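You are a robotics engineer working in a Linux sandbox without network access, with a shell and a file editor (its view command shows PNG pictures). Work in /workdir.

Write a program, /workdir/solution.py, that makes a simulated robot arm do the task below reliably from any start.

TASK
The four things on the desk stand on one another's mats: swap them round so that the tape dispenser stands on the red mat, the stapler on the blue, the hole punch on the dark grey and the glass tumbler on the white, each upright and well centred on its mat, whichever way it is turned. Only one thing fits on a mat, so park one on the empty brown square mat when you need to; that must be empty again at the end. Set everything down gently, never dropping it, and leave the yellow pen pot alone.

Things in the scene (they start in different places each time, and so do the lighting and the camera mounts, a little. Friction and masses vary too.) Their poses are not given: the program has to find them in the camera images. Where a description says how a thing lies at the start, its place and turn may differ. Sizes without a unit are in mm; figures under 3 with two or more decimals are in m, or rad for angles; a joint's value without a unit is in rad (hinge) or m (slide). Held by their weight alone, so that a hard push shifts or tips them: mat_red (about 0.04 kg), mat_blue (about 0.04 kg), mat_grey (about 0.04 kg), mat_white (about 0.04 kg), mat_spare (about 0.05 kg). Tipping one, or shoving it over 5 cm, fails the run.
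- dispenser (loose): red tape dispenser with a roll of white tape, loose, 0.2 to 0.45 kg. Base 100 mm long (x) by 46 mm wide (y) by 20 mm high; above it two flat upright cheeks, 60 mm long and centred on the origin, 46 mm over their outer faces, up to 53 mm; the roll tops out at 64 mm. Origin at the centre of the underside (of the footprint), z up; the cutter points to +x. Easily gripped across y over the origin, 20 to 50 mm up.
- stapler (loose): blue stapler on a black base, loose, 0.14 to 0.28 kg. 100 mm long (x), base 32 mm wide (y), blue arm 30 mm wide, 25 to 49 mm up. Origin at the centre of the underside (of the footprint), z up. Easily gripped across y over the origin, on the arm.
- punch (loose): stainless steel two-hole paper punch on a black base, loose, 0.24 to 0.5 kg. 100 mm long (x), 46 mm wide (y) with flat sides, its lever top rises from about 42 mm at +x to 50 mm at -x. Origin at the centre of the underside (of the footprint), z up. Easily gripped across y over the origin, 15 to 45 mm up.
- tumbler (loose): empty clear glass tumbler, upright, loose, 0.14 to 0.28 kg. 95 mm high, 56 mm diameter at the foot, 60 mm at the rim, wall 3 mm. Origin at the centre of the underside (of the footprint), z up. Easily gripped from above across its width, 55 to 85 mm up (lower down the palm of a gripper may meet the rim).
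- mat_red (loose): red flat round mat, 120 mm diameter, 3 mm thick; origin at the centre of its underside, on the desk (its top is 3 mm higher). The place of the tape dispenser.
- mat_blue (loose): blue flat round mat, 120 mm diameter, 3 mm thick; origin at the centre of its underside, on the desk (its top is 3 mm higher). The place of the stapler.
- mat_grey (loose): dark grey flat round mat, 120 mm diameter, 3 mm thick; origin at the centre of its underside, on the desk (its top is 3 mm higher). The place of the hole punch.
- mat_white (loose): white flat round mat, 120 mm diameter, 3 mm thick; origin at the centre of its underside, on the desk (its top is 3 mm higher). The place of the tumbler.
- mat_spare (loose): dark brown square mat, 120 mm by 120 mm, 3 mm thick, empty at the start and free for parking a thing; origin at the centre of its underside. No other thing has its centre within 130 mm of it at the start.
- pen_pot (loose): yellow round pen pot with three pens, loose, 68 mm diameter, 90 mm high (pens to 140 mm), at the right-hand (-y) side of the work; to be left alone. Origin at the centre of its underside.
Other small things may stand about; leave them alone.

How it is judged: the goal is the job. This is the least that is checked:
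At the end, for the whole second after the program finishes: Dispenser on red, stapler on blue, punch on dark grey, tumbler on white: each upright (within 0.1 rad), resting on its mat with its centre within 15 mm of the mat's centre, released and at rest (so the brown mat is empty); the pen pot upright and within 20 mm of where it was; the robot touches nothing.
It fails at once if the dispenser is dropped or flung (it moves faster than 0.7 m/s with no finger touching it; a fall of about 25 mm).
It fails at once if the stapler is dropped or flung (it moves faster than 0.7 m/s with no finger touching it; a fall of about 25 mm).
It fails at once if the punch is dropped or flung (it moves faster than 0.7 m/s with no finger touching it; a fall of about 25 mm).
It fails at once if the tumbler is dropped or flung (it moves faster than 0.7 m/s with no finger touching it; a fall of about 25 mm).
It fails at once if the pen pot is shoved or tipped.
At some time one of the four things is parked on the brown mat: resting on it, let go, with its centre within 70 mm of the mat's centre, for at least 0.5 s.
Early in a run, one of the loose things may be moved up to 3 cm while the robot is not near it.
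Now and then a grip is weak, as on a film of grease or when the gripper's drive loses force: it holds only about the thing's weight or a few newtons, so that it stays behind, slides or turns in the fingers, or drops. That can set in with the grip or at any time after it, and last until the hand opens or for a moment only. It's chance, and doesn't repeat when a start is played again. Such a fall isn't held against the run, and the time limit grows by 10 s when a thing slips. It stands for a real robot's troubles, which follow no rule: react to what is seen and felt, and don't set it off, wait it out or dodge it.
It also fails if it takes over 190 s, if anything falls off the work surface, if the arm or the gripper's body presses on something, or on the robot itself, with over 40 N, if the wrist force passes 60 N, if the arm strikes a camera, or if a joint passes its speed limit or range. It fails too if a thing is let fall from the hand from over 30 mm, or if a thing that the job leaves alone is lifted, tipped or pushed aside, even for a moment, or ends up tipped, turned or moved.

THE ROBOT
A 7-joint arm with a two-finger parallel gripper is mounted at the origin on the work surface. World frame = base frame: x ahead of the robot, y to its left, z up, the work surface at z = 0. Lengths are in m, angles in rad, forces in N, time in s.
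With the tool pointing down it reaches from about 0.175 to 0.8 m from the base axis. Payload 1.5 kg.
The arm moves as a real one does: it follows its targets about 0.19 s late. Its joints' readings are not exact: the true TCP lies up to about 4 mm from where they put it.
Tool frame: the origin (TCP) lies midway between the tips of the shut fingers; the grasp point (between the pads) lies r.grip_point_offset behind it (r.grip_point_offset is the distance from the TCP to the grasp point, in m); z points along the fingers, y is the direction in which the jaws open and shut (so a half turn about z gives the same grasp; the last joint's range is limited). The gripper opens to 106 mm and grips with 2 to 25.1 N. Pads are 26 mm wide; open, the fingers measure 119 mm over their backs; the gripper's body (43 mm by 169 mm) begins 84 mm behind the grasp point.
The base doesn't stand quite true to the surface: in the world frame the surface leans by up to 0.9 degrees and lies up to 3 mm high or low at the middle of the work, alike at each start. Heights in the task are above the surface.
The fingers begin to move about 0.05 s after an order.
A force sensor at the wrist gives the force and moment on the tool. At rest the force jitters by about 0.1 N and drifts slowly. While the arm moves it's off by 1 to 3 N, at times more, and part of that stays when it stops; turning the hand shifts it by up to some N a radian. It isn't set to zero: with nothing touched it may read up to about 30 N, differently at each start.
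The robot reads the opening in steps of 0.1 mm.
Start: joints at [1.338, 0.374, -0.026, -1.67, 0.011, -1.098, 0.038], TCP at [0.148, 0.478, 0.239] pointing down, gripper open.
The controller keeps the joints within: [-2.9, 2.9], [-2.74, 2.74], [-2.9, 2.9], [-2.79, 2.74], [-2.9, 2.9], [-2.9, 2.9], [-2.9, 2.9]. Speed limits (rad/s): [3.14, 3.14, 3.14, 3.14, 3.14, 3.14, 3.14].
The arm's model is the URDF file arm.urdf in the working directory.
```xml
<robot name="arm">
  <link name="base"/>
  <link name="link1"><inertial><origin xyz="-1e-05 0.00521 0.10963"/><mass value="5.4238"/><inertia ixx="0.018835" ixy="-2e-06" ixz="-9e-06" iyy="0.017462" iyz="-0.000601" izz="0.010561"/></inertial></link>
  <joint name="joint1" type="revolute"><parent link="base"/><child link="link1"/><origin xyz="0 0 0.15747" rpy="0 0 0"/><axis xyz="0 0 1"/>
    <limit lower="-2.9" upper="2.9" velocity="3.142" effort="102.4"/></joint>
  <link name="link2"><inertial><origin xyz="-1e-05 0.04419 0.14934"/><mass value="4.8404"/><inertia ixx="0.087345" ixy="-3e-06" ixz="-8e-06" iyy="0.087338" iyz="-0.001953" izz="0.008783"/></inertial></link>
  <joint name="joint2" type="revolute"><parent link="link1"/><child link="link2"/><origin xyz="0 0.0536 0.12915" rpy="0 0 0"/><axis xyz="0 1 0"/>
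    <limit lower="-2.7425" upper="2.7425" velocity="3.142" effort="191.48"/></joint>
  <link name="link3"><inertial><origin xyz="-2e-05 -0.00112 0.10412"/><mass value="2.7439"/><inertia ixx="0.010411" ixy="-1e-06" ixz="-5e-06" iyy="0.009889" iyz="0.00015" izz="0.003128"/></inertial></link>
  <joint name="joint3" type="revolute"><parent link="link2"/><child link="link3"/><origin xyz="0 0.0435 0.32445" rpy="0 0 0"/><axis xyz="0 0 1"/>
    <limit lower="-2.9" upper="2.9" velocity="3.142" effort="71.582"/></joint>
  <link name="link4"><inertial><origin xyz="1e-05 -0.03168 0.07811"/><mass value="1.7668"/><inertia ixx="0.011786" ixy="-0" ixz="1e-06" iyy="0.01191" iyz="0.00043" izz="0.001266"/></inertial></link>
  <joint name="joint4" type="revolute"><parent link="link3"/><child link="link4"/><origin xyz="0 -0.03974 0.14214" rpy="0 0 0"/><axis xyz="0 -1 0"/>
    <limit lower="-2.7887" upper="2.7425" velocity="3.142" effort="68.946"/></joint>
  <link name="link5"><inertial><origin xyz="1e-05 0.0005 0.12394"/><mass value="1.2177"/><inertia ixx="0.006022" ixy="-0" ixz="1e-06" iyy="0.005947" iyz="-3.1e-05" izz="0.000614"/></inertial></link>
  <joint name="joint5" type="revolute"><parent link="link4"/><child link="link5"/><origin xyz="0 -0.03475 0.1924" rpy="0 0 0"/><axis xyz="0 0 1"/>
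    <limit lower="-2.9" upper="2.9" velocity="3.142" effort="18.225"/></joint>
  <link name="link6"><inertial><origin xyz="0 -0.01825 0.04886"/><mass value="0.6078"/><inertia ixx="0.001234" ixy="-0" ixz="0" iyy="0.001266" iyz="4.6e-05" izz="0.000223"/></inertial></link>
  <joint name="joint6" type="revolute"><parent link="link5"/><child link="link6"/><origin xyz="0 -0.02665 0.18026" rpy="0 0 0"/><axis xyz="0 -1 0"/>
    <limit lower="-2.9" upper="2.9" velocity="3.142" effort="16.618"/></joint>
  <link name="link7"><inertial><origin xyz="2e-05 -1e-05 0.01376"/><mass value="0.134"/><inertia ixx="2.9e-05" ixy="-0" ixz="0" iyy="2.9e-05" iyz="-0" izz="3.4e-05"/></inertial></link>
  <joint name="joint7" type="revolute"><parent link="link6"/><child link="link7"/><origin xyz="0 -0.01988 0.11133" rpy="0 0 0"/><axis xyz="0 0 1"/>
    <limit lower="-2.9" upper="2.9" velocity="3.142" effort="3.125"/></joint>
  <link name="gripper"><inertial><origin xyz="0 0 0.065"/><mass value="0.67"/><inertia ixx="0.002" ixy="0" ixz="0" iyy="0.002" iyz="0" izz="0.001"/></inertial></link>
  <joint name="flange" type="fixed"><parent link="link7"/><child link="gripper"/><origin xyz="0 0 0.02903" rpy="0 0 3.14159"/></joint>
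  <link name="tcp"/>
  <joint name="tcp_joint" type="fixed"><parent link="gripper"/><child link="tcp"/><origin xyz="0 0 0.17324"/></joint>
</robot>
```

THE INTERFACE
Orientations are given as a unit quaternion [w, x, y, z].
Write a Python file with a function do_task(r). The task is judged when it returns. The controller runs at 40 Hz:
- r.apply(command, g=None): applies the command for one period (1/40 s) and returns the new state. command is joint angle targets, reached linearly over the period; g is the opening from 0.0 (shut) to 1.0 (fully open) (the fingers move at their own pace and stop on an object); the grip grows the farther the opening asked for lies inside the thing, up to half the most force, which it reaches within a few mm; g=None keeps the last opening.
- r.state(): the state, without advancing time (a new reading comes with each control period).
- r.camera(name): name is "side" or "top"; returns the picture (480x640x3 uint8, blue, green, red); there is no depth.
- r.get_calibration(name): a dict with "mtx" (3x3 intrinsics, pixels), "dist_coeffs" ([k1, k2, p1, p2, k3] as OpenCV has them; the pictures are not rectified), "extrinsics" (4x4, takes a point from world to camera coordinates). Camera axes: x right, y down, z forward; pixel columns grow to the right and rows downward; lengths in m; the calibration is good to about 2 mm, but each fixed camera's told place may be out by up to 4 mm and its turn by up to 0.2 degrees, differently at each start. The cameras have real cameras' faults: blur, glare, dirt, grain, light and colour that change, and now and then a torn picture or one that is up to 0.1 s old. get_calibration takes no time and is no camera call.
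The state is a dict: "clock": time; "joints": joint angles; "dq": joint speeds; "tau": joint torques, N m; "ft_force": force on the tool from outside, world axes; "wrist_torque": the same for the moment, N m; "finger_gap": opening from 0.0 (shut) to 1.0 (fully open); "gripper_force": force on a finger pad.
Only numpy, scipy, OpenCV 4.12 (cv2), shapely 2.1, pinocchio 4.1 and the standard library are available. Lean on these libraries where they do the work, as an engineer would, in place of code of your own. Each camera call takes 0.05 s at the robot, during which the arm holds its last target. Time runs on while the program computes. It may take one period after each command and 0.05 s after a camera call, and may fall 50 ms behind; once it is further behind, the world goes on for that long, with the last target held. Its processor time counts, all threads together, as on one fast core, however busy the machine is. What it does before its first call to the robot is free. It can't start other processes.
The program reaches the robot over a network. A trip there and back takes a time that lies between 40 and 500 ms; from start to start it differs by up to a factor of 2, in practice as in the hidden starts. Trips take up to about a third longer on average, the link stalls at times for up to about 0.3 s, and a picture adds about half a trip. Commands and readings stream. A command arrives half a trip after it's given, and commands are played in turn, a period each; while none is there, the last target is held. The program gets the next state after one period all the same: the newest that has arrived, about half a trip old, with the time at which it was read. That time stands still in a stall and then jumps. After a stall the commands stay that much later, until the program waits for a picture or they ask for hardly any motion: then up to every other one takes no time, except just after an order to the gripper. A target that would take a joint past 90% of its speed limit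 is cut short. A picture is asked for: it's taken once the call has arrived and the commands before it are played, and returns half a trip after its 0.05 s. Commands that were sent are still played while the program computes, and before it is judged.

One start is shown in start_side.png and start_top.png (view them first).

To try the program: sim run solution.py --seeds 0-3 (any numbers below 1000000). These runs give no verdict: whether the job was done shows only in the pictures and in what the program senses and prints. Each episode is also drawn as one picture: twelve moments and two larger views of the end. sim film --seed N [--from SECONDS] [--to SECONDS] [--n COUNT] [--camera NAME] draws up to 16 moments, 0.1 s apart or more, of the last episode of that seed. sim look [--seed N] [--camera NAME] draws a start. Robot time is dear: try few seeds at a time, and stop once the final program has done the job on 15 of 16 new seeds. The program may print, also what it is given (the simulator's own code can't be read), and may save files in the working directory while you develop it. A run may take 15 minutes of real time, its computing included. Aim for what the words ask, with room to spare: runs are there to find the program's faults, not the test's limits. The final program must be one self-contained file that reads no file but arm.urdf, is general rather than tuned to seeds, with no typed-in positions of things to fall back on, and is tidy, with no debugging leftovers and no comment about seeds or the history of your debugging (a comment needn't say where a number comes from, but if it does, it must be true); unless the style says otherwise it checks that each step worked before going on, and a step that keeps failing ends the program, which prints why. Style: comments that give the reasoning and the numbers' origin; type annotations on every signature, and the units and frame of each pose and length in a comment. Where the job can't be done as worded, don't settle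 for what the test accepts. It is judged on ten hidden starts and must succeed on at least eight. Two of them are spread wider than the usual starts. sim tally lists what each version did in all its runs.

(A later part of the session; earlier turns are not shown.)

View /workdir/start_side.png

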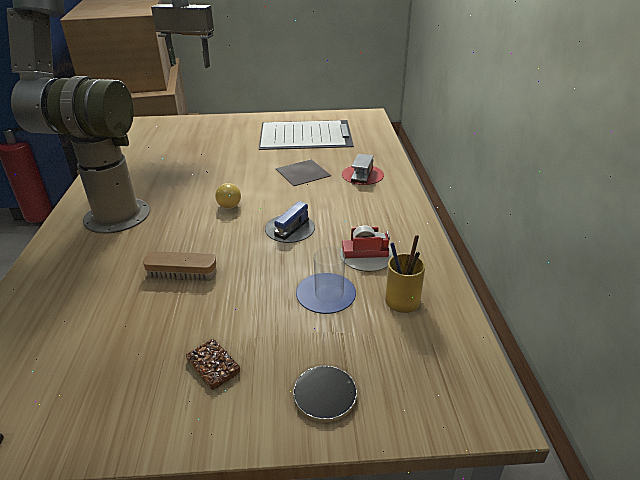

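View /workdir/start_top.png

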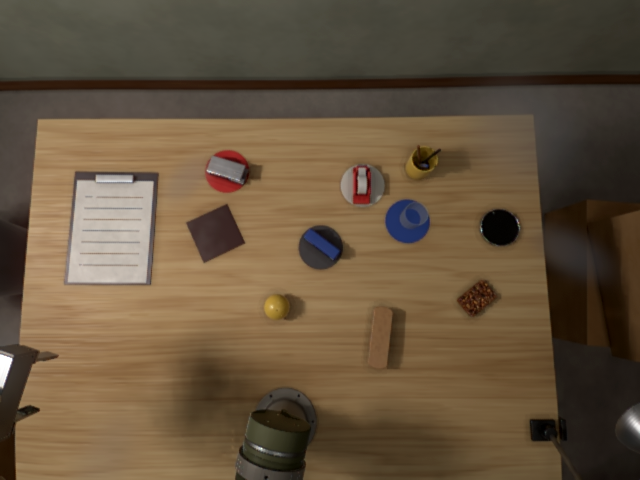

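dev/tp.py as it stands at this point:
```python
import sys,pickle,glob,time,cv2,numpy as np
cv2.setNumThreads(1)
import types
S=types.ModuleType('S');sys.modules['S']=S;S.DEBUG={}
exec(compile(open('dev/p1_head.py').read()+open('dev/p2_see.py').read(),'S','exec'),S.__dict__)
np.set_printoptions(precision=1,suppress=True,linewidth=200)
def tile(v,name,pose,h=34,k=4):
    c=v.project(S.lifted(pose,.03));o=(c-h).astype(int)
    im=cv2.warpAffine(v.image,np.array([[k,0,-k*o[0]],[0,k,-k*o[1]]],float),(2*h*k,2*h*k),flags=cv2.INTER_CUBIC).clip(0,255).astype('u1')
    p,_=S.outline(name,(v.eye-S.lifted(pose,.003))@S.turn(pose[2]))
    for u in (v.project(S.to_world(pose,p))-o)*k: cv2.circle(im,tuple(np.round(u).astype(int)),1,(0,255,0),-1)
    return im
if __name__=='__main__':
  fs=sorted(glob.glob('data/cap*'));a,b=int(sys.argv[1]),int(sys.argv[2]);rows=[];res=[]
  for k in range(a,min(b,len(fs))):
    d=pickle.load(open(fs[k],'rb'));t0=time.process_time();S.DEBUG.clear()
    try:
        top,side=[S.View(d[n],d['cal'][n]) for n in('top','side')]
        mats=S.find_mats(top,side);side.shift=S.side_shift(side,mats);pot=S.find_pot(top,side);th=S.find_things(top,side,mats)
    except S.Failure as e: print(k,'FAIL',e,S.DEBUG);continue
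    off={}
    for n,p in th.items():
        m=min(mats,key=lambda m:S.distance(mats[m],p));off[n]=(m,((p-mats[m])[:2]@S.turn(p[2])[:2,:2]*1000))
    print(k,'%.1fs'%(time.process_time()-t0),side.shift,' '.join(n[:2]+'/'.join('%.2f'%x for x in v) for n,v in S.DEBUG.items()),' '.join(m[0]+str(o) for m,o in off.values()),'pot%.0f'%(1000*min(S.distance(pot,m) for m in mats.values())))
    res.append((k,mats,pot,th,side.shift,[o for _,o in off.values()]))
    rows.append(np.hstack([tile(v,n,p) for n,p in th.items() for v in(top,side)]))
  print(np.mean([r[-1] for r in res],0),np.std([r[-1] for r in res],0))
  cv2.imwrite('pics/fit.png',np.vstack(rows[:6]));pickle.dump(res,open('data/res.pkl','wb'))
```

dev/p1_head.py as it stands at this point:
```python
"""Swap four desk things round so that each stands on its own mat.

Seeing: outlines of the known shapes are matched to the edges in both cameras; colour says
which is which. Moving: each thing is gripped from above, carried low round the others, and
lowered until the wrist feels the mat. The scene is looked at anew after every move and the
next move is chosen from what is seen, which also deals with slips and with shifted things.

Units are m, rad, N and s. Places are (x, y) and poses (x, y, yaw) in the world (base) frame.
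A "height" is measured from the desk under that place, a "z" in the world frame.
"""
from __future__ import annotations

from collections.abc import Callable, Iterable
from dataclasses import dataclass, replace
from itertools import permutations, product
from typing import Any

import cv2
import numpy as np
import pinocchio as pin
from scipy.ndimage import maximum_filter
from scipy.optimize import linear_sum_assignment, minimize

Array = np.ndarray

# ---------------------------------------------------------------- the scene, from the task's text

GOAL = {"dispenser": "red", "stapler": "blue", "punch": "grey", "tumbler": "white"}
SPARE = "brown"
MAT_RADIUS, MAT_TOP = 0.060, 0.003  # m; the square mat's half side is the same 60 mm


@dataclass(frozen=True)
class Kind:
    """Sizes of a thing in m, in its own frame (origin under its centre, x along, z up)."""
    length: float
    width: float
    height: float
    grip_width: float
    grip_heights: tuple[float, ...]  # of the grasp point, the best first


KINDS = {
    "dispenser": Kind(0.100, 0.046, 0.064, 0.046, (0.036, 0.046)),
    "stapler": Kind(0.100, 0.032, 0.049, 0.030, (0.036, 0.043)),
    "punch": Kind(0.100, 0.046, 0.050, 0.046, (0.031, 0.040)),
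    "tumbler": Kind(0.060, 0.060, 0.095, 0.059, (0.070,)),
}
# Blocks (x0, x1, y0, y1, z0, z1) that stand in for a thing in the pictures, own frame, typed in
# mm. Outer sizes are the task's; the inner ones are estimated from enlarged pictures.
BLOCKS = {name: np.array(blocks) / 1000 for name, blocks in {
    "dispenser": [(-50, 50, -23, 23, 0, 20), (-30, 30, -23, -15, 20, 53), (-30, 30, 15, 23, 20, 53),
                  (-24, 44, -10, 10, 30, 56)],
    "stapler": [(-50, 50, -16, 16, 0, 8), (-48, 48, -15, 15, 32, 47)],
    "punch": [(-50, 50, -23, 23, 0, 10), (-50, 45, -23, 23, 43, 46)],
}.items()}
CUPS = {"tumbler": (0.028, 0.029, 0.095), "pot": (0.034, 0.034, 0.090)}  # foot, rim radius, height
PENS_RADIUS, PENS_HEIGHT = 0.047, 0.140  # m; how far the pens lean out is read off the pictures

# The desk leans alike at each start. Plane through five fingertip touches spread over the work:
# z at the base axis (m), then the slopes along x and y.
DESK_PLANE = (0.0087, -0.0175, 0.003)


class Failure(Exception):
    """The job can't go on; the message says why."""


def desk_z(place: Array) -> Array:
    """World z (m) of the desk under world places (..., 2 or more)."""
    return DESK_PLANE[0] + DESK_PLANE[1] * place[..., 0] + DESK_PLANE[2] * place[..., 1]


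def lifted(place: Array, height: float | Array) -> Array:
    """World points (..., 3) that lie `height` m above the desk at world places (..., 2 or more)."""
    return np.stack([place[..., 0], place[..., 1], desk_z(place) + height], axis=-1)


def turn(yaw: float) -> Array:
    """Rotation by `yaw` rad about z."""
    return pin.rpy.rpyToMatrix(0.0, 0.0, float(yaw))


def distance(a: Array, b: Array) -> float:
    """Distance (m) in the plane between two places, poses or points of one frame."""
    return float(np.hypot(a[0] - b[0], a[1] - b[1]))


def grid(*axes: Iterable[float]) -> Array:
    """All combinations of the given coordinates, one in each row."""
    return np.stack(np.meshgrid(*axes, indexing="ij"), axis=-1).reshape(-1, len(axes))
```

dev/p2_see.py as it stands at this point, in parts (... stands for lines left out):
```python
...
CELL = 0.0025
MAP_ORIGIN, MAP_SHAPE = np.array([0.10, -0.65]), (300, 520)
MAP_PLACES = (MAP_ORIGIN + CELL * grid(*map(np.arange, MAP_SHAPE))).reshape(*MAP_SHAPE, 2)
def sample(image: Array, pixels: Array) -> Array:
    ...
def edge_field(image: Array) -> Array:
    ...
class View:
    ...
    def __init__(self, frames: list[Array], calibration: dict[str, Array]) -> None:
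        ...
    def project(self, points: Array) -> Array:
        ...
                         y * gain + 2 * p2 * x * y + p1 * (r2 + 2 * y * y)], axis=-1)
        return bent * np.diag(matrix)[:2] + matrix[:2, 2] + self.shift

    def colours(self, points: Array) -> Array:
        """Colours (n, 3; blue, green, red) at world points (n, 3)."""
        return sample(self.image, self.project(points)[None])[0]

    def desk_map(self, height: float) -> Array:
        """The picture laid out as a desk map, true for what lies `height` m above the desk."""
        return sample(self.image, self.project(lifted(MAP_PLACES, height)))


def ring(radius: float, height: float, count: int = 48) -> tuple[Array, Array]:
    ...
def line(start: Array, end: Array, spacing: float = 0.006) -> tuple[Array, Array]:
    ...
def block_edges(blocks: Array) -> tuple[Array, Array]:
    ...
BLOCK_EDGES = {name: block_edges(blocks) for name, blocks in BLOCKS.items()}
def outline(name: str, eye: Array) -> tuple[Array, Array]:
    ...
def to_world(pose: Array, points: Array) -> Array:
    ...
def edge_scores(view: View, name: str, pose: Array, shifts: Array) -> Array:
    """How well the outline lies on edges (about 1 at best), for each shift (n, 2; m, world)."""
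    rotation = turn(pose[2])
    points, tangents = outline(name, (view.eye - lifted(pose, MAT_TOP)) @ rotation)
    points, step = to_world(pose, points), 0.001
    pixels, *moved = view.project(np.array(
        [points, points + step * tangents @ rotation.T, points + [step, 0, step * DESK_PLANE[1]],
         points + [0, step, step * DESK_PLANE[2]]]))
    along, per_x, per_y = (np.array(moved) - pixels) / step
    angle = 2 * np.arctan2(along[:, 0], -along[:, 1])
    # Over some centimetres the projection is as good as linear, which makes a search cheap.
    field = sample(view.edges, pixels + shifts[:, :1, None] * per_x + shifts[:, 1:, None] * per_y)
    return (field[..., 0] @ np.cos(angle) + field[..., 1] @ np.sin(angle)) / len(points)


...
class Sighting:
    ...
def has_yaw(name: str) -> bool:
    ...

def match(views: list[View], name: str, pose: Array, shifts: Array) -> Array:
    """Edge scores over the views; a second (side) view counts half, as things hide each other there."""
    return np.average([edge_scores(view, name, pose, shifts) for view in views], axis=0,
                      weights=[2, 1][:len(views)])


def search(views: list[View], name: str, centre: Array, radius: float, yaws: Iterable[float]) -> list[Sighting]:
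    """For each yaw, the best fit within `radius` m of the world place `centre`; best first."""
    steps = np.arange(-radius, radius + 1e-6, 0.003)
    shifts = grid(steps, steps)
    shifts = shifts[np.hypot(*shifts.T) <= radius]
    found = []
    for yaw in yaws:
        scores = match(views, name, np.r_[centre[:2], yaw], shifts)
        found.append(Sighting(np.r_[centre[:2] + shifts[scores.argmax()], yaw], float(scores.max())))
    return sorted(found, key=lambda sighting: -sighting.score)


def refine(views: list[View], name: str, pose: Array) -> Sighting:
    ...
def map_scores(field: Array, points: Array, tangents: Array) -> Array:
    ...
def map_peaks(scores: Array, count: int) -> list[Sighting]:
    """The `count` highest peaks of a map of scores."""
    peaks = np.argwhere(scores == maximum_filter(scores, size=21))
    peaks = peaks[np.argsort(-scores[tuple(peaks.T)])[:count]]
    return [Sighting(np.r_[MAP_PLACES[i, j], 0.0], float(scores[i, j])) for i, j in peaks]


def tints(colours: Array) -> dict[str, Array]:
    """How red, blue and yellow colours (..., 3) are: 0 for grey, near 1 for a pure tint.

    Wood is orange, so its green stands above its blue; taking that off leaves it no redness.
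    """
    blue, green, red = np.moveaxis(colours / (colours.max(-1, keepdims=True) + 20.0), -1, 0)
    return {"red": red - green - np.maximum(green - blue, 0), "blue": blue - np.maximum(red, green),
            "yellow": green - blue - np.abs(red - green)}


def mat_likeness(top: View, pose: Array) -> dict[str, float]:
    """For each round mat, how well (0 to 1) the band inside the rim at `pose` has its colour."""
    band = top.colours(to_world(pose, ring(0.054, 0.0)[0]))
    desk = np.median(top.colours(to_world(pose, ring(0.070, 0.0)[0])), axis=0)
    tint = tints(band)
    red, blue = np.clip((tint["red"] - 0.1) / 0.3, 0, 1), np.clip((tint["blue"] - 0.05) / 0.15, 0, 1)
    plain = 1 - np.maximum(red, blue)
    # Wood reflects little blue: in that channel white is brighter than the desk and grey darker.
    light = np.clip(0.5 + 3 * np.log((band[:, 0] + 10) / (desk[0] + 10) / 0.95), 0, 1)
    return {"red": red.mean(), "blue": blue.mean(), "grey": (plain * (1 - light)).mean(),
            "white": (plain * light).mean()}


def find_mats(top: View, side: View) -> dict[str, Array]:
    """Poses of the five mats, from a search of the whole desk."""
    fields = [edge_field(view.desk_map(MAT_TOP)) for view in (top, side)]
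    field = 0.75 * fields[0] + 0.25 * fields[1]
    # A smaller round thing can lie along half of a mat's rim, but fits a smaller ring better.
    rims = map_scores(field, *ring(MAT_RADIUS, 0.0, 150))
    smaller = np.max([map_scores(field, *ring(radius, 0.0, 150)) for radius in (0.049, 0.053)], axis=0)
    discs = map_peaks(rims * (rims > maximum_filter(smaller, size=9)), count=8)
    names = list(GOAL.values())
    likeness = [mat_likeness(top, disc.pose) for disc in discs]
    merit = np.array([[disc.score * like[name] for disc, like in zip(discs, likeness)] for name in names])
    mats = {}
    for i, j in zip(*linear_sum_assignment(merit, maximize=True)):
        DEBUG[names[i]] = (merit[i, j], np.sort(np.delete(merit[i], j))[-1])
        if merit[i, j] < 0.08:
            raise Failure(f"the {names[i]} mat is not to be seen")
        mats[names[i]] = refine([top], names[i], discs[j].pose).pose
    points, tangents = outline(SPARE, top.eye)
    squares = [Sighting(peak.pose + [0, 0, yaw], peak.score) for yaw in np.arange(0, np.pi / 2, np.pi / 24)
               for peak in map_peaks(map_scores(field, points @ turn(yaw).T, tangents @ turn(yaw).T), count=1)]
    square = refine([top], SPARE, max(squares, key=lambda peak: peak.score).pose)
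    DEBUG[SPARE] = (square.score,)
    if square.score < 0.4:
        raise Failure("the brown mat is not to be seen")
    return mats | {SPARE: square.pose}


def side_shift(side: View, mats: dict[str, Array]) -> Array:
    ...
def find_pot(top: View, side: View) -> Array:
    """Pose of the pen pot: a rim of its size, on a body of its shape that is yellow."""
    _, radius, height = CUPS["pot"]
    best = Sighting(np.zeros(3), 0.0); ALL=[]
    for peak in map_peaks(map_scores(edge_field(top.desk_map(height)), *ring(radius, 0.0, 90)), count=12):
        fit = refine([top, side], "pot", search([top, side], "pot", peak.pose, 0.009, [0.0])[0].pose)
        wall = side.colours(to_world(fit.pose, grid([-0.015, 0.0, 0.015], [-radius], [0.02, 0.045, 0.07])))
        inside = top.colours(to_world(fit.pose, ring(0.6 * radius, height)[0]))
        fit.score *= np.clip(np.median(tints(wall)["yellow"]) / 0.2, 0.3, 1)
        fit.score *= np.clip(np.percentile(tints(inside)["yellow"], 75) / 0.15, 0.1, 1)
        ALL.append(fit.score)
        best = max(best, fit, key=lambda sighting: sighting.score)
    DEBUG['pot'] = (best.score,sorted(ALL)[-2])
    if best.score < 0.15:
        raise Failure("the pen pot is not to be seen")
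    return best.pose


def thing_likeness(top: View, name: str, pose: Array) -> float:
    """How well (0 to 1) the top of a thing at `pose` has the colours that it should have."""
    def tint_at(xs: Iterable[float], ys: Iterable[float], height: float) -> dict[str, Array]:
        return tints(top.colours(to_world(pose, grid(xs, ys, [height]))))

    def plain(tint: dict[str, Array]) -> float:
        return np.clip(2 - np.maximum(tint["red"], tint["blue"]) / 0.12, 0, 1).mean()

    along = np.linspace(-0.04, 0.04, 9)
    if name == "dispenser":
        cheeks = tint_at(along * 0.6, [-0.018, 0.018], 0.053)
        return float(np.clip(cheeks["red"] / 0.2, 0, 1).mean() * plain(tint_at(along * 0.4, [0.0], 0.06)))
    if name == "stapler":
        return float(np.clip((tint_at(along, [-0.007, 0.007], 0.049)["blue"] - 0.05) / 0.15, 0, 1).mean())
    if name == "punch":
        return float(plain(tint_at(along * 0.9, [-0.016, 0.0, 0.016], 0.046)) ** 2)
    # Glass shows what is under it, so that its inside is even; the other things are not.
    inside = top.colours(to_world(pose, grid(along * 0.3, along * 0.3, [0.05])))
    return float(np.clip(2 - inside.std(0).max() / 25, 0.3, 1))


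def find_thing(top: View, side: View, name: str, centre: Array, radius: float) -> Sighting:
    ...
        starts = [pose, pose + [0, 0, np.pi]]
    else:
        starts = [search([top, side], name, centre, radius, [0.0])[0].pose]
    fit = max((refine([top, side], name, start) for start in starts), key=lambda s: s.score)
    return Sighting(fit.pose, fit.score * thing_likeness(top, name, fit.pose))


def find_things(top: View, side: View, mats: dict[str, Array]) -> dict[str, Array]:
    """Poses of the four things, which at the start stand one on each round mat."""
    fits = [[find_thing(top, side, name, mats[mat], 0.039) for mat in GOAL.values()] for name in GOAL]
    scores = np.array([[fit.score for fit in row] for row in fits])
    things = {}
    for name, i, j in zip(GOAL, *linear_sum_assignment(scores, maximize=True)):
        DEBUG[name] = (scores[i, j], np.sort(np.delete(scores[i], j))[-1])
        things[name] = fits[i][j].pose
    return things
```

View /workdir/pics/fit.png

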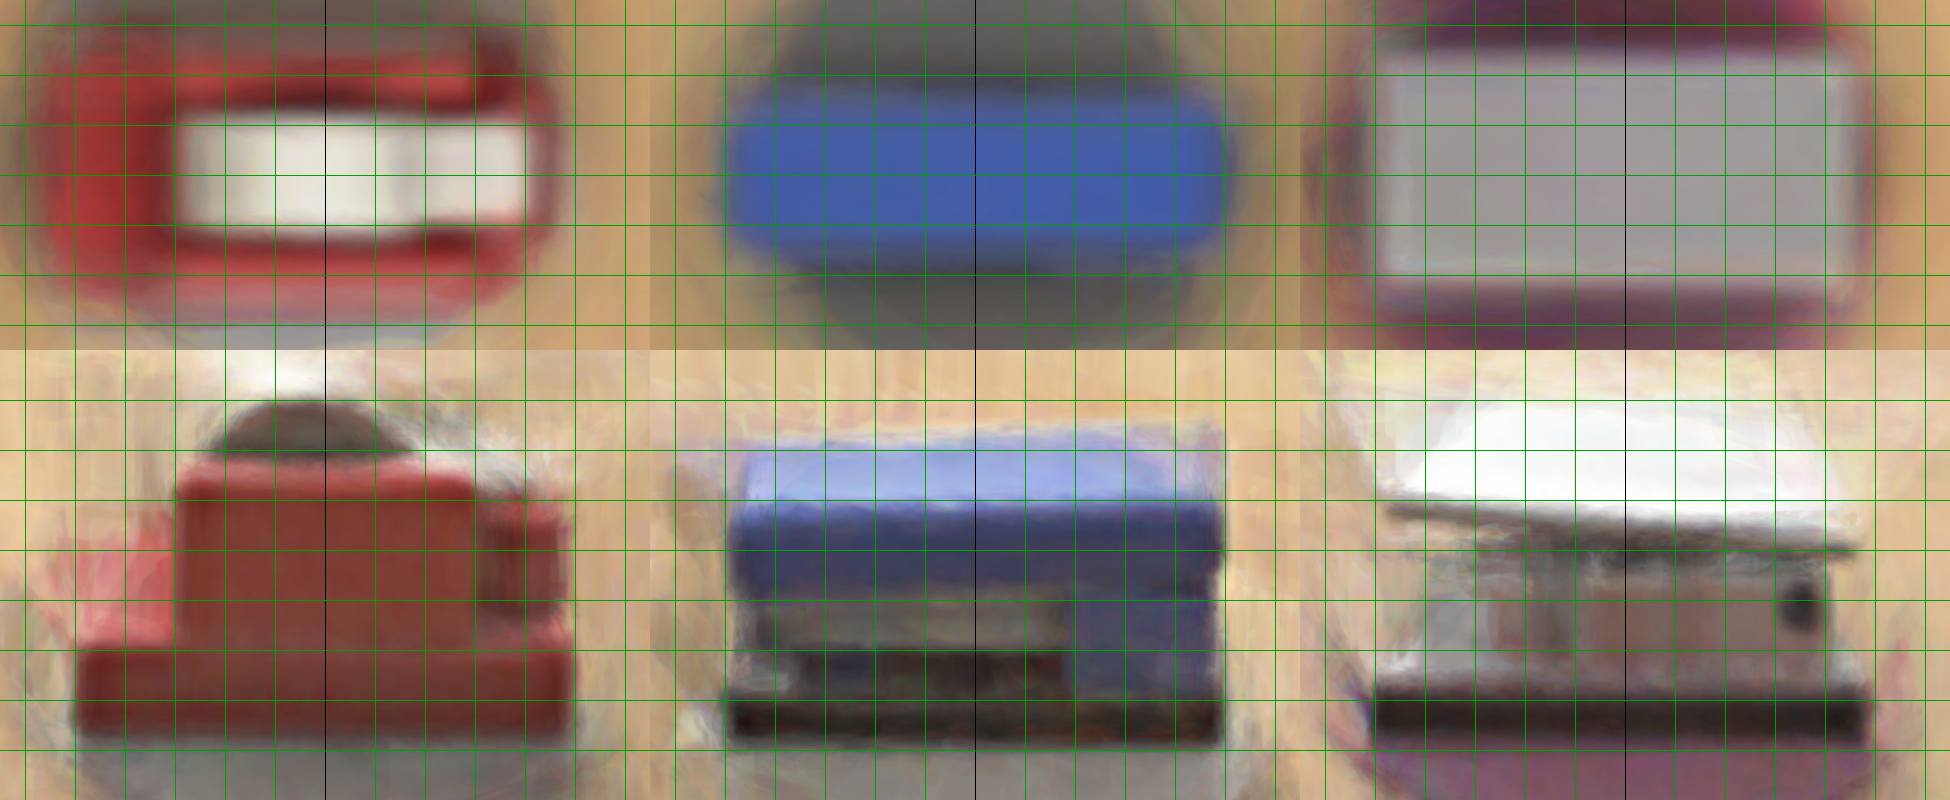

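```bash
cd /workdir; python3 - <<'E'
s=open('dev/p1_head.py').read()
a=s.index('    "dispenser": [(-50');b=s.index('}.items()}')
s=s[:a]+'''    "dispenser": [(-50, 50, -23, 23, 0, 20), (-30, 30, -23, -14, 20, 53), (-30, 30, 14, 23, 20, 53),
                  (-28, 41, -12, 12, 40, 55), (33, 48, -15, 15, 20, 42)],
    "stapler": [(-50, 50, -16, 16, 0, 9), (-48, 48, -15, 15, 30, 47)],
    "punch": [(-50, 50, -23, 23, 0, 11), (-47, 47, -23, 23, 43, 46)],
'''+s[b:]
open('dev/p1_head.py','w').write(s)
s=open('dev/p2_see.py').read()
s=s.replace('''    def desk_map(''','''    def track(self, points: Array, shifts: Array) -> Array:
        """Pixels (m, n, 2) of world points (n, 3) slid over the desk by each of the shifts (m, 2; m).

        Over some centimetres the projection is as good as linear, which makes a search cheap.
        """
        step = 0.001
        pixels, x, y = self.project(points + step * np.array([[0, 0, 0], [1, 0, DESK_PLANE[1]],
                                                              [0, 1, DESK_PLANE[2]]])[:, None])
        slopes = np.array([x - pixels, y - pixels]).reshape(2, -1) / step
        return (shifts @ slopes + pixels.ravel()).reshape(len(shifts), -1, 2)

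    def desk_map(''')
a=s.index('    points, step = to_world(pose');b=s.index('    return (field[..., 0] @')
s=s[:a]+'''    points = to_world(pose, points)
    along = view.project(points + 0.001 * tangents @ rotation.T) - view.project(points)
    angle = 2 * np.arctan2(along[:, 0], -along[:, 1])
    field = sample(view.edges, view.track(points, shifts))
'''+s[b:]
# move tints + likeness before match
a=s.index('def tints(');b=s.index('def mat_likeness');tints=s[a:b];s=s[:a]+s[b:]
a=s.index('def thing_likeness');b=s.index('def find_things')
s=s[:a]+'''def find_thing(views: list[View], name: str, centre: Array, radius: float) -> Sighting:
    """The best fit within `radius` m of the world place `centre`, however the thing is turned."""
    # The dispenser's ends differ; the stapler and the punch look alike when turned half round.
    sweep = {"dispenser": 2 * np.pi, "stapler": np.pi, "punch": np.pi}.get(name, 0.1)
    rough = search(views, name, centre, radius, np.arange(0, sweep, np.pi / 24))
    return max((refine(views, name, s.pose) for s in rough[:2]), key=lambda s: s.score)


'''+s[b:]
s=s.replace("find_thing(top, side, name,","find_thing([top, side], name,")
like='''def colour_scores(top: View, name: str, pose: Array, shifts: Array) -> Array:
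    """How well (0 to 1) a thing's top has the right colours, for each shift (n, 2; m, world)."""
    def colours(xs: Iterable[float], ys: Iterable[float], height: float) -> Array:
        return sample(top.image, top.track(to_world(pose, grid(xs, ys, [height])), shifts))

    def tinted(patch: Array, tint: str) -> Array:
        return np.clip((tints(patch)[tint] - 0.05) / 0.12, 0, 1).mean(1)

    def plain(patch: Array) -> Array:
        tint = tints(patch)
        return np.clip(2 - np.maximum(tint["red"], tint["blue"]) / 0.12, 0, 1).mean(1)

    along = np.linspace(-0.036, 0.036, 5)
    if name == "dispenser":
        return tinted(colours(along * 0.7, [-0.018, 0.018], 0.053), "red") * plain(colours(along * 0.4, [0.0], 0.06))
    if name == "stapler":
        return tinted(colours(along, [-0.007, 0.007], 0.049), "blue")
    if name == "punch":
        return plain(colours(along, [-0.015, 0.0, 0.015], 0.046)) ** 2
    if name == "tumbler":  # Glass shows what is under it, so its middle is even, unlike the others'.
        return np.clip(2 - colours(along[::2] * 0.3, along[::2] * 0.3, 0.05).std(1).max(1) / 25, 0.3, 1)
    return np.ones(len(shifts))


'''
s=s.replace('@dataclass\nclass Sighting',tints+like+'@dataclass\nclass Sighting')
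a=s.index('    """Edge scores over the views');b=s.index('def search')
s=s[:a]+'''    """Score by outline and colour, for each shift (n, 2; m, world) from `pose`.

    Of two views the second, the side one, counts half: there things hide one another.
    """
    edges = np.average([edge_scores(view, name, pose, shifts) for view in views], axis=0,
                       weights=[2, 1][:len(views)])
    return edges * (0.2 + 0.8 * colour_scores(views[0], name, pose, shifts))


'''+s[b:]
a=s.index('    _, radius, height = CUPS["pot"]');b=s.index('    DEBUG[\'pot\']')
s=s[:a]+'''    _, radius, height = CUPS["pot"]
    best = Sighting(np.zeros(3), 0.0); ALL=[]
    for peak in map_peaks(map_scores(edge_field(top.desk_map(height)), *ring(radius, 0.0, 90)), count=16):
        fit = refine([top, side], "pot", search([top, side], "pot", peak.pose, 0.009, [0.0])[0].pose)
        # The rim is a ring of yellow round a darker hollow, which tells the pot from a ball.
        wall = side.colours(to_world(fit.pose, grid([-0.015, 0.0, 0.015], [-radius], [0.02, 0.045, 0.07])))
        rim, hollow = (top.colours(to_world(fit.pose, ring(r, height)[0])) for r in (radius, 0.015))
        yellow = max(np.median(tints(patch)["yellow"]) for patch in (wall, rim))
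        fit.score *= np.clip(yellow / 0.15, 0.3, 1) * (1.0 if np.median(hollow[:, 1]) < np.median(rim[:, 1]) else 0.3)
        ALL.append(fit.score if distance(fit.pose,best.pose)>.02 else 0)
        best = max(best, fit, key=lambda sighting: sighting.score)
'''+s[b:]
s=s.replace('''    discs = map_peaks(rims * (rims > maximum_filter(smaller, size=9)), count=8)''','''    DEBUG['_']=[]
    discs = [disc for disc in map_peaks(rims - 0.5 * maximum_filter(smaller, size=9), count=8)]''')
s=s.replace('''    tint = tints(band)
    red, blue = np.clip((tint["red"] - 0.1) / 0.3, 0, 1), np.clip((tint["blue"] - 0.05) / 0.15, 0, 1)
    plain = 1 - np.maximum(red, blue)
''','''    tint = tints(band)
    red, blue = np.clip((tint["red"] - 0.1) / 0.3, 0, 1), np.clip((tint["blue"] - 0.05) / 0.15, 0, 1)
    plain = 1 - 0.7 * np.maximum(red, blue)  # not to 0: a colour cast can tint a grey mat
''')
s=s.replace("    DEBUG['_']=[]\n","")
open('dev/p2_see.py','w').write(s)
E
cat > dev/tpall.sh <<'E'
for i in 0 1 2 3; do OMP_NUM_THREADS=1 python3 dev/tp.py $((i*16)) $((i*16+16)) > /tmp/tp$i & done; wait; cat /tmp/tp? | grep -v '^ *\['
E
bash dev/tpall.sh
```

```text
0 2.0s [-1.8  0.7] re0.67/0.06 bl0.19/0.07 gr0.43/0.26 wh0.39/0.26 br1.18 po0.74/0.14 di0.50/0.10 st0.72/0.23 pu0.71/0.55 tu0.70/0.32 w[1.3 8.4] g[-3.5 -0.1] b[ 2.  -0.3] r[ 1.5 -2. ] pot138
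1 2.0s [2.9 2.1] re0.51/0.10 bl0.31/0.04 gr0.44/0.23 wh0.37/0.13 br1.24 po0.64/0.15 di0.60/0.09 st0.86/0.56 pu0.92/0.44 tu0.61/0.30 g[6.  3.5] w[-3.3 -0.8] b[6.  0.2] r[ 5.5 -1. ] pot165
2 2.0s [-0.2  0.9] re0.44/0.48 bl0.75/0.04 gr0.27/0.15 wh0.43/0.22 br1.21 po0.47/0.12 di0.66/0.23 st0.70/0.27 pu1.09/0.26 tu0.61/0.37 g[-2.9 -1. ] w[0.7 2.4] r[-3.4 -1.8] b[-12.5   0. ] pot210
3 2.0s [-0.1 -0.4] re0.68/0.06 bl0.53/0.04 gr0.49/0.31 wh0.42/0.19 br1.21 po0.72/0.14 di0.62/0.09 st0.66/0.39 pu0.71/0.35 tu0.56/0.38 g[ 5.8 -2.5] w[0.6 0.3] b[ 0.5 -0.1] r[1.5 2.5] pot134
4 2.0s [-0.5 -0.5] re0.68/0.02 bl0.72/0.16 gr0.48/0.30 wh0.38/0.14 br1.18 po0.67/0.21 di0.60/0.08 st0.77/0.50 pu0.95/0.48 tu0.54/0.48 w[-0.9  5.1] g[-8.1  0.3] b[2.4 0.6] r[10.  6.] pot146
5 2.0s [-0.4  0.9] re0.47/0.39 bl0.60/0.06 gr0.33/0.23 wh0.52/0.18 br1.20 po0.71/0.10 di0.70/0.22 st0.80/0.26 pu0.87/0.45 tu0.62/0.34 g[-5.1  0.9] w[ 5.2 -3.5] r[ 1.  -6.3] b[1.5 6.5] pot130
6 2.0s [ 1.8 -0.5] re0.55/0.16 bl0.69/0.04 gr0.55/0.29 wh0.33/0.23 br1.18 po0.60/0.17 di0.63/0.19 st0.63/0.37 pu0.78/0.33 tu0.57/0.36 g[-5.2 -0.8] w[-6.6  1.7] r[-0.7  0.7] b[5. 7.] pot205
7 2.0s [-1.1 -0.7] re0.51/0.11 bl0.68/0.06 gr0.53/0.25 wh0.43/0.20 br1.18 po0.68/0.13 di0.77/0.25 st0.69/0.26 pu0.84/0.38 tu0.53/0.34 g[ 0.1 -4.5] w[-1.3  3.4] r[-0.8  2.1] b[0.5 6. ] pot164
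8 2.0s [-3.5 -0.2] re0.39/0.04 bl0.58/0.06 gr0.43/0.28 wh0.38/0.17 br1.25 po0.65/0.14 di0.65/0.24 st0.47/0.32 pu0.89/0.44 tu0.62/0.34 w[ 2.5 -0.6] g[-5.2 -7.4] r[ 0.3 -1.1] b[-4.5 -1.5] pot237
9 2.0s [-0.1  0.7] re0.71/0.18 bl0.44/0.05 gr0.48/0.22 wh0.20/0.18 br1.17 po0.72/0.12 di0.52/0.14 st0.79/0.54 pu0.87/0.41 tu0.62/0.33 w[0.9 0.4] g[-4.4 -3.6] b[1.5 0.4] r[1.5 3. ] pot125
10 2.0s [-1.4 -1.3] re0.43/0.14 bl0.64/0.06 gr0.56/0.29 wh0.43/0.19 br1.25 po0.70/0.14 di0.59/0.18 st0.79/0.31 pu0.80/0.39 tu0.51/0.34 g[-4.6  5.6] w[-4.3  2. ] r[2.7 1.4] b[-1.  6.] pot250
11 2.0s [ 2.1 -1.2] re0.54/0.03 bl0.55/0.05 gr0.46/0.36 wh0.47/0.22 br1.24 po0.71/0.22 di0.55/0.19 st0.75/0.27 pu1.03/0.44 tu0.44/0.32 g[-0.2 -0.4] w[-1.6 -3.2] r[1.2 3.3] b[-5.5  1. ] pot158
12 2.1s [-1.2  0.4] re0.39/0.07 bl0.74/0.07 gr0.53/0.29 wh0.62/0.22 br1.22 po0.68/0.15 di0.58/0.21 st0.95/0.30 pu0.92/0.69 tu0.59/0.39 g[1.1 6. ] w[2.5 3.4] r[ 1.7 -3.6] b[-4.5  5.5] pot191
13 2.0s [-2.9  1.3] re0.35/0.03 bl0.61/0.06 gr0.46/0.28 wh0.31/0.19 br1.15 po0.65/0.13 di0.66/0.24 st0.57/0.44 pu0.91/0.41 tu0.45/0.37 w[0.1 4.6] g[ 2.4 -9.2] r[-0.3  4. ] b[ 7.  -3.5] pot184
14 1.9s [0.5 1.9] re0.27/0.06 bl0.66/0.07 gr0.48/0.28 wh0.46/0.20 br1.21 po0.76/0.12 di0.65/0.22 st0.76/0.24 pu0.98/0.48 tu0.62/0.37 w[-4.2 -3.4] g[-2.1 -0.8] r[7.8 0. ] b[ 5.5 -1.5] pot130
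15 1.9s [0.2 1.5] re0.66/0.02 bl0.48/0.07 gr0.52/0.32 wh0.42/0.15 br1.19 po0.69/0.11 di0.50/0.07 st0.64/0.31 pu0.90/0.40 tu0.58/0.33 w[-0.4  2.5] g[7.6 5. ] b[-1.4  2.1] r[-4.5 -4.5] pot193
16 2.1s [1.8 0.6] re0.60/0.05 bl0.42/0.09 gr0.56/0.31 wh0.32/0.19 br1.19 po0.63/0.19 di0.61/0.10 st0.61/0.30 pu0.81/0.42 tu0.65/0.33 w[ 1.9 -1. ] g[-2.4 -1.2] b[ 7.9 -0.1] r[-1.5 -6. ] pot140
17 2.1s [1.2 1.5] re0.58/0.11 bl0.47/0.03 gr0.50/0.29 wh0.34/0.16 br1.22 po0.68/0.35 di0.62/0.09 st0.78/0.36 pu0.62/0.55 tu0.74/0.31 g[ 1.8 -0.1] w[-5.2 -2.6] b[ 2.1 -5.5] r[ 3. -5.] pot176
18 2.0s [-0.9 -1.4] re0.64/0.06 bl0.47/0.04 gr0.59/0.34 wh0.58/0.17 br1.26 po0.60/0.17 di0.63/0.07 st0.80/0.42 pu0.88/0.36 tu0.56/0.37 g[ 5.2 -4.2] w[-0.2 -2.2] b[ 4.9 -2.8] r[-3.5  4.5] pot281
19 2.0s [-1.6  0.8] re0.41/0.07 bl0.62/0.07 gr0.50/0.25 wh0.34/0.21 br1.14 po0.53/0.15 di0.60/0.17 st0.70/0.34 pu0.72/0.59 tu0.60/0.33 w[ 5.5 -1.4] g[-3.1 -3.2] r[4.2 0.8] b[6.5 3. ] pot147
20 2.0s [-0.1  1. ] re0.74/0.04 bl0.52/0.17 gr0.34/0.31 wh0.47/0.22 br1.27 po0.71/0.12 di0.73/0.08 st0.60/0.49 pu0.80/0.39 tu0.68/0.37 w[ 2.5 -3. ] g[-2.7  1.5] b[-2.3 -3.2] r[ 1. -6.] pot129
21 2.0s [-1.7  2.7] re0.40/0.07 bl0.56/0.06 gr0.49/0.22 wh0.26/0.17 br1.24 po0.59/0.25 di0.67/0.17 st0.86/0.43 pu0.68/0.46 tu0.68/0.23 w[3.9 1.3] g[-2.7  3.6] r[-1.8  1. ] b[7.5 3.5] pot204
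22 2.0s [-0.6 -0.3] re0.54/0.15 bl0.75/0.06 gr0.56/0.28 wh0.39/0.23 br1.18 po0.67/0.12 di0.58/0.21 st0.68/0.28 pu0.83/0.31 tu0.69/0.32 g[-5.7 -2.3] w[ 3.2 -2.5] r[ 0.9 -0.4] b[ 9.5 -2. ] pot145
23 2.1s [-2.3  1.8] re0.43/0.13 bl0.32/0.04 gr0.44/0.27 wh0.42/0.16 br1.18 po0.69/0.32 di0.52/0.22 st0.71/0.52 pu0.99/0.33 tu0.63/0.38 g[-1.   2.8] w[ 1.  -5.1] b[-1.9 -1.7] r[11.   2.5] pot219
24 2.1s [0.4 0.7] re0.60/0.07 bl0.50/0.07 gr0.60/0.33 wh0.32/0.18 br1.19 po0.72/0.14 di0.58/0.08 st0.54/0.39 pu0.90/0.29 tu0.58/0.33 w[-4.8  4.1] g[2.5 3.1] b[-2.7 -2.3] r[-1.5 -1. ] pot314
25 2.2s [1.3 3.9] re0.36/0.03 bl0.51/0.06 gr0.49/0.21 wh0.26/0.15 br1.17 po0.65/0.12 di0.56/0.21 st0.56/0.28 pu0.77/0.46 tu0.55/0.34 w[ 4.1 -7.2] g[ 3.1 -2.2] r[ 4.6 -1.8] b[-9.  0.] pot153
26 2.1s [1.6 1.2] re0.45/0.06 bl0.63/0.10 gr0.41/0.28 wh0.22/0.19 br1.22 po0.71/0.17 di0.59/0.25 st0.73/0.35 pu0.85/0.44 tu0.52/0.35 g[6.7 0.8] w[-0.7  4.4] r[-0.6  5.6] b[ 7.  -7.5] pot267
27 2.1s [ 2.1 -1.2] re0.52/0.09 bl0.67/0.05 gr0.50/0.24 wh0.26/0.21 br1.22 po0.55/0.13 di0.50/0.18 st0.52/0.35 pu0.74/0.38 tu0.58/0.35 w[-6.3 -0.1] g[-2.6 -4.4] r[ 0.7 -5.8] b[7.  9.5] pot125
28 2.1s [0.4 0.5] re0.50/0.06 bl0.71/0.06 gr0.50/0.29 wh0.27/0.21 br1.17 po0.64/0.12 di0.61/0.15 st0.56/0.29 pu0.95/0.37 tu0.59/0.35 w[ 0.7 -3.6] g[ 5.1 -4. ] r[-0.7 -3.7] b[-6.5  3. ] pot272
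29 2.0s [1.  1.6] re0.41/0.05 bl0.67/0.06 gr0.50/0.22 wh0.39/0.20 br1.14 po0.57/0.14 di0.54/0.21 st0.69/0.28 pu0.86/0.41 tu0.60/0.28 w[-0.1  4.5] g[-5.8 -2.4] r[-5.7 -2.3] b[-2.5  3.5] pot134
30 2.0s [ 1.6 -0.1] re0.68/0.10 bl0.55/0.06 gr0.47/0.30 wh0.58/0.15 br1.19 po0.58/0.15 di0.45/0.08 st0.71/0.42 pu0.97/0.36 tu0.65/0.33 g[-5.4  2.2] w[-1.6 -6.1] b[1.3 1.7] r[-3.  -3.5] pot227
31 2.0s [-4.4  1.6] re0.54/0.07 bl0.47/0.07 gr0.53/0.22 wh0.33/0.15 br1.24 po0.75/0.22 di0.67/0.08 st0.71/0.46 pu0.89/0.46 tu0.49/0.37 w[-4.  1.] g[1.8 4.8] b[ 2.8 -1.2] r[-2. -5.] pot279
32 2.0s [ 0.7 -0.7] re0.58/0.05 bl0.74/0.03 gr0.59/0.30 wh0.33/0.25 br1.29 po0.75/0.13 di0.59/0.23 st0.73/0.29 pu0.90/0.41 tu0.65/0.40 w[3.1 4.8] g[ 0.  -2.9] r[ 2.3 -1.7] b[-1.5 -0.5] pot234
33 2.1s [1.  0.8] re0.65/0.05 bl0.44/0.08 gr0.61/0.27 wh0.39/0.18 br1.15 po0.65/0.13 di0.58/0.08 st0.59/0.29 pu0.68/0.42 tu0.55/0.29 w[ 3.  -4.6] g[ 0.5 -6.7] b[ 3.4 -4.6] r[-3.   0.5] pot181
34 2.1s [0.7 1.2] re0.43/0.12 bl0.51/0.03 gr0.41/0.25 wh0.26/0.24 br1.10 po0.68/0.13 di0.60/0.19 st0.59/0.25 pu0.88/0.43 tu0.47/0.41 g[-1.9  2.9] w[4.4 6.9] r[-0.8 -3.5] b[-5.5 -6. ] pot158
35 2.0s [-0.7  2.6] re0.38/0.06 bl0.62/0.06 gr0.36/0.23 wh0.30/0.19 br1.19 po0.80/0.10 di0.55/0.16 st0.55/0.28 pu0.64/0.35 tu0.59/0.31 w[-1.4 -7.8] g[3.7 9.8] r[ 7.8 -0.4] b[  6.5 -12. ] pot131
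36 2.1s [-0.1  0.2] re0.72/0.06 bl0.52/0.08 gr0.63/0.27 wh0.34/0.16 br1.13 po0.70/0.14 di0.50/0.10 st0.59/0.39 pu0.84/0.40 tu0.62/0.39 w[-2.8  1.2] g[4.1 6.4] b[-2.4  4.9] r[-2.  2.] pot165
37 2.1s [-1.8  0.4] re0.51/0.20 bl0.71/0.05 gr0.56/0.22 wh0.56/0.21 br1.29 po0.69/0.34 di0.70/0.23 st0.64/0.28 pu0.86/0.38 tu0.61/0.31 g[3.6 6.7] w[5.6 0. ] r[-3.9  0.1] b[-0.5  7. ] pot211
38 2.0s [-1.1  0.2] re0.69/0.12 bl0.64/0.05 gr0.60/0.27 wh0.39/0.20 br1.17 po0.65/0.13 di0.58/0.10 st0.61/0.50 pu0.83/0.46 tu0.58/0.36 g[ 0.8 -3.5] w[-1.1 -5.3] b[ 2.5 -3.2] r[-9.  7.] pot263
39 2.0s [0.6 1.6] re0.35/0.01 bl0.61/0.04 gr0.31/0.24 wh0.41/0.20 br1.16 po0.30/0.09 di0.38/0.20 st0.62/0.31 pu0.83/0.56 tu0.48/0.32 w[-2.1 -3.4] g[1.6 6.1] r[-0.2  0.7] b[5.5 1. ] pot228
40 2.0s [ 3.5 -2.1] re0.55/0.09 bl0.47/0.06 gr0.48/0.26 wh0.36/0.17 br1.28 po0.70/0.10 di0.65/0.08 st0.68/0.30 pu0.58/0.49 tu0.61/0.30 w[-1.3 -0.9] g[ 0.5 -2.5] b[-0.6  2.1] r[ 9.  -8.5] pot144
41 2.1s [-0.3 -0.9] re0.47/0.15 bl0.75/0.02 gr0.50/0.23 wh0.41/0.23 br1.17 po0.67/0.10 di0.50/0.22 st0.77/0.34 pu0.89/0.51 tu0.48/0.29 g[3.6 4.2] w[-7.6 -0.8] r[-6.6 -1. ] b[-2.5 -0.5] pot148
42 2.1s [1.8 0.7] re0.60/0.05 bl0.46/0.08 gr0.55/0.26 wh0.41/0.18 br1.19 po0.68/0.16 di0.67/0.08 st0.71/0.36 pu0.85/0.46 tu0.69/0.36 w[-1.4 -5.7] g[3.  6.8] b[-1.2 -0.9] r[-6.5 -3. ] pot130
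43 2.1s [2.5 2. ] re0.32/0.09 bl0.63/0.04 gr0.48/0.29 wh0.44/0.19 br1.24 po0.64/0.14 di0.59/0.24 st0.80/0.29 pu0.85/0.46 tu0.54/0.42 g[-2.1  9.3] w[-4.1  2. ] r[ 1.2 -3.4] b[11. -6.] pot158
44 2.0s [-0.4  2.1] re0.24/0.08 bl0.69/0.04 gr0.55/0.34 wh0.48/0.21 br1.22 po0.64/0.26 di0.54/0.16 st0.81/0.32 pu0.62/0.42 tu0.55/0.31 g[-4.7 -0.3] w[ 2.7 -6.2] r[1.7 2.3] b[9.  8.5] pot170
45 1.9s [-2.9 -0.7] re0.66/0.06 bl0.49/0.09 gr0.62/0.29 wh0.29/0.22 br1.27 po0.61/0.17 di0.62/0.07 st0.70/0.40 pu0.79/0.34 tu0.60/0.33 w[-2.9 -6.1] g[-4.7  3.8] b[ 6.  -1.1] r[-3.  -0.5] pot223
46 2.0s [ 0.9 -1.9] re0.57/0.20 bl0.50/0.03 gr0.40/0.21 wh0.43/0.13 br1.16 po0.65/0.08 di0.62/0.09 st0.72/0.37 pu0.77/0.35 tu0.63/0.37 g[-4.9  2.9] w[-1.4 -4.8] b[ 4.5 -4. ] r[4.5 2.5] pot288
47 1.9s [-1.7  2.5] re0.54/0.16 bl0.37/0.04 gr0.46/0.18 wh0.45/0.14 br1.16 po0.66/0.13 di0.57/0.16 st0.76/0.39 pu0.79/0.39 tu0.53/0.31 g[-3.4 -2.3] w[4.7 1.4] b[8.  2.1] r[ 0.5 -6. ] pot216
48 2.1s [-2.3 -1.7] re0.48/0.06 bl0.36/0.04 gr0.47/0.26 wh0.40/0.13 br1.19 po0.73/0.17 di0.60/0.09 st0.72/0.32 pu0.90/0.38 tu0.64/0.34 w[-3.7 -0.7] g[-0.2 -1.6] b[ 8.6 -0.7] r[ -5.5 -11. ] pot249
49 2.1s [ 1.1 -1.1] re0.54/0.04 bl0.60/0.06 gr0.55/0.29 wh0.48/0.18 br1.17 po0.70/0.13 di0.63/0.18 st0.75/0.31 pu0.79/0.42 tu0.55/0.36 w[6.5 1.7] g[-1.1  6.6] r[4.5 0.8] b[  0. -11.] pot140
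50 2.1s [0.4 1.4] re0.68/0.12 bl0.31/0.06 gr0.50/0.23 wh0.48/0.14 br1.09 po0.68/0.13 di0.57/0.10 st0.70/0.39 pu0.86/0.33 tu0.54/0.37 g[-4.  -2.6] w[0.4 4.3] b[-4.8  2. ] r[ -1.  -15.5] pot168
51 2.0s [-1.6  0.4] re0.52/0.14 bl0.67/0.02 gr0.47/0.27 wh0.53/0.20 br1.22 po0.64/0.14 di0.66/0.21 st0.71/0.31 pu0.88/0.41 tu0.51/0.35 g[-0.7 -4.5] w[2.5 6.7] r[ 0.2 -0.7] b[-8.5 -6. ] pot184
52 2.0s [ 1.7 -1.1] re0.55/0.04 bl0.27/0.07 gr0.59/0.25 wh0.30/0.25 br1.18 po0.73/0.31 di0.55/0.08 st0.64/0.33 pu0.69/0.38 tu0.69/0.42 w[1.4 3.6] g[ 4.6 -2.3] b[-2.1 -4. ] r[-6.5  5.5] pot164
53 2.1s [ 1.4 -1.6] re0.15/0.16 bl0.58/0.04 gr0.46/0.24 wh0.61/0.17 br1.18 po0.73/0.19 di0.58/0.20 st0.68/0.39 pu0.90/0.38 tu0.61/0.30 g[-2.   5.7] w[ 3.6 -4.2] r[4.1 2.8] b[ 5.  -5.5] pot219
54 2.0s [-0.2  0. ] re0.36/0.13 bl0.74/0.07 gr0.59/0.29 wh0.65/0.22 br1.30 po0.73/0.17 di0.64/0.19 st0.73/0.32 pu0.67/0.41 tu0.65/0.30 g[-3.   3.3] w[-3.4 -2.6] r[ 1.5 -2.4] b[-10.5  -5. ] pot130
55 2.0s [ 2.2 -0.5] re0.37/0.09 bl0.58/0.06 gr0.38/0.26 wh0.67/0.17 br1.15 po0.63/0.13 di0.57/0.23 st0.77/0.28 pu0.92/0.34 tu0.57/0.31 g[-6.6 -4.2] w[-1.3 -5.1] r[-1.5  0.5] b[ -2.5 -13.5] pot176
56 2.0s [-1.5  0.1] re0.44/0.11 bl0.70/0.07 gr0.63/0.28 wh0.37/0.20 br1.31 po0.66/0.22 di0.63/0.24 st0.80/0.25 pu0.98/0.48 tu0.48/0.33 w[1.7 3.4] g[-7.6  0.9] r[ 3.7 -5.2] b[10.   8.5] pot249
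57 2.0s [-0.2  0.9] re0.35/0.02 bl0.62/0.06 gr0.60/0.31 wh0.34/0.19 br1.13 po0.76/0.20 di0.56/0.16 st0.60/0.26 pu0.65/0.36 tu0.54/0.33 w[0.3 5.1] g[ 2.7 -5.8] r[ 3.7 -8.7] b[ 0.5 -8. ] pot289
58 1.9s [-0.4  0.6] re0.39/0.05 bl0.76/0.07 gr0.51/0.32 wh0.38/0.23 br1.22 po0.68/0.26 di0.62/0.21 st0.57/0.28 pu0.80/0.42 tu0.48/0.30 w[0.2 3.9] g[-3.2  5.1] r[0.6 1.5] b[-1.   3.5] pot124
59 2.0s [ 0.3 -1.7] re0.45/0.07 bl0.60/0.06 gr0.48/0.27 wh0.49/0.18 br1.16 po0.49/0.16 di0.63/0.19 st0.83/0.26 pu0.86/0.40 tu0.49/0.31 w[-3.6  0.3] g[7.3 1.2] r[ 0.5 -7.2] b[-10.    3.5] pot172
60 2.0s [-1.7 -1.2] re0.40/0.05 bl0.58/0.05 gr0.44/0.28 wh0.49/0.17 br1.13 po0.64/0.14 di0.60/0.17 st0.58/0.32 pu0.90/0.36 tu0.56/0.36 g[7.4 3.3] w[-4.2 -3.7] r[0.5 6.1] b[ 4.  -6.5] pot237
61 1.9s [2.  1.1] re0.57/0.08 bl0.45/0.09 gr0.55/0.27 wh0.31/0.16 br1.23 po0.68/0.15 di0.56/0.08 st0.71/0.36 pu0.99/0.41 tu0.50/0.39 w[ 2.4 -3. ] g[-8.3  3.6] b[ 3.1 -5.4] r[-8. -7.] pot251
62 1.9s [0.  0.9] re0.44/0.06 bl0.73/0.06 gr0.48/0.28 wh0.37/0.22 br1.12 po0.74/0.25 di0.61/0.18 st0.58/0.21 pu0.97/0.29 tu0.53/0.32 g[ 3.6 -3.3] w[-1.2 -8.3] r[-6.9  0.9] b[-0.5 -2.5] pot142
63 1.9s [ 0.3 -2.5] re0.44/0.07 bl0.53/0.05 gr0.47/0.25 wh0.37/0.16 br1.25 po0.78/0.13 di0.65/0.20 st0.76/0.31 pu0.68/0.46 tu0.68/0.30 w[0. 0.] g[-0.1 -0.7] r[0.6 2.8] b[ 2.5 -4.5] pot143
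```

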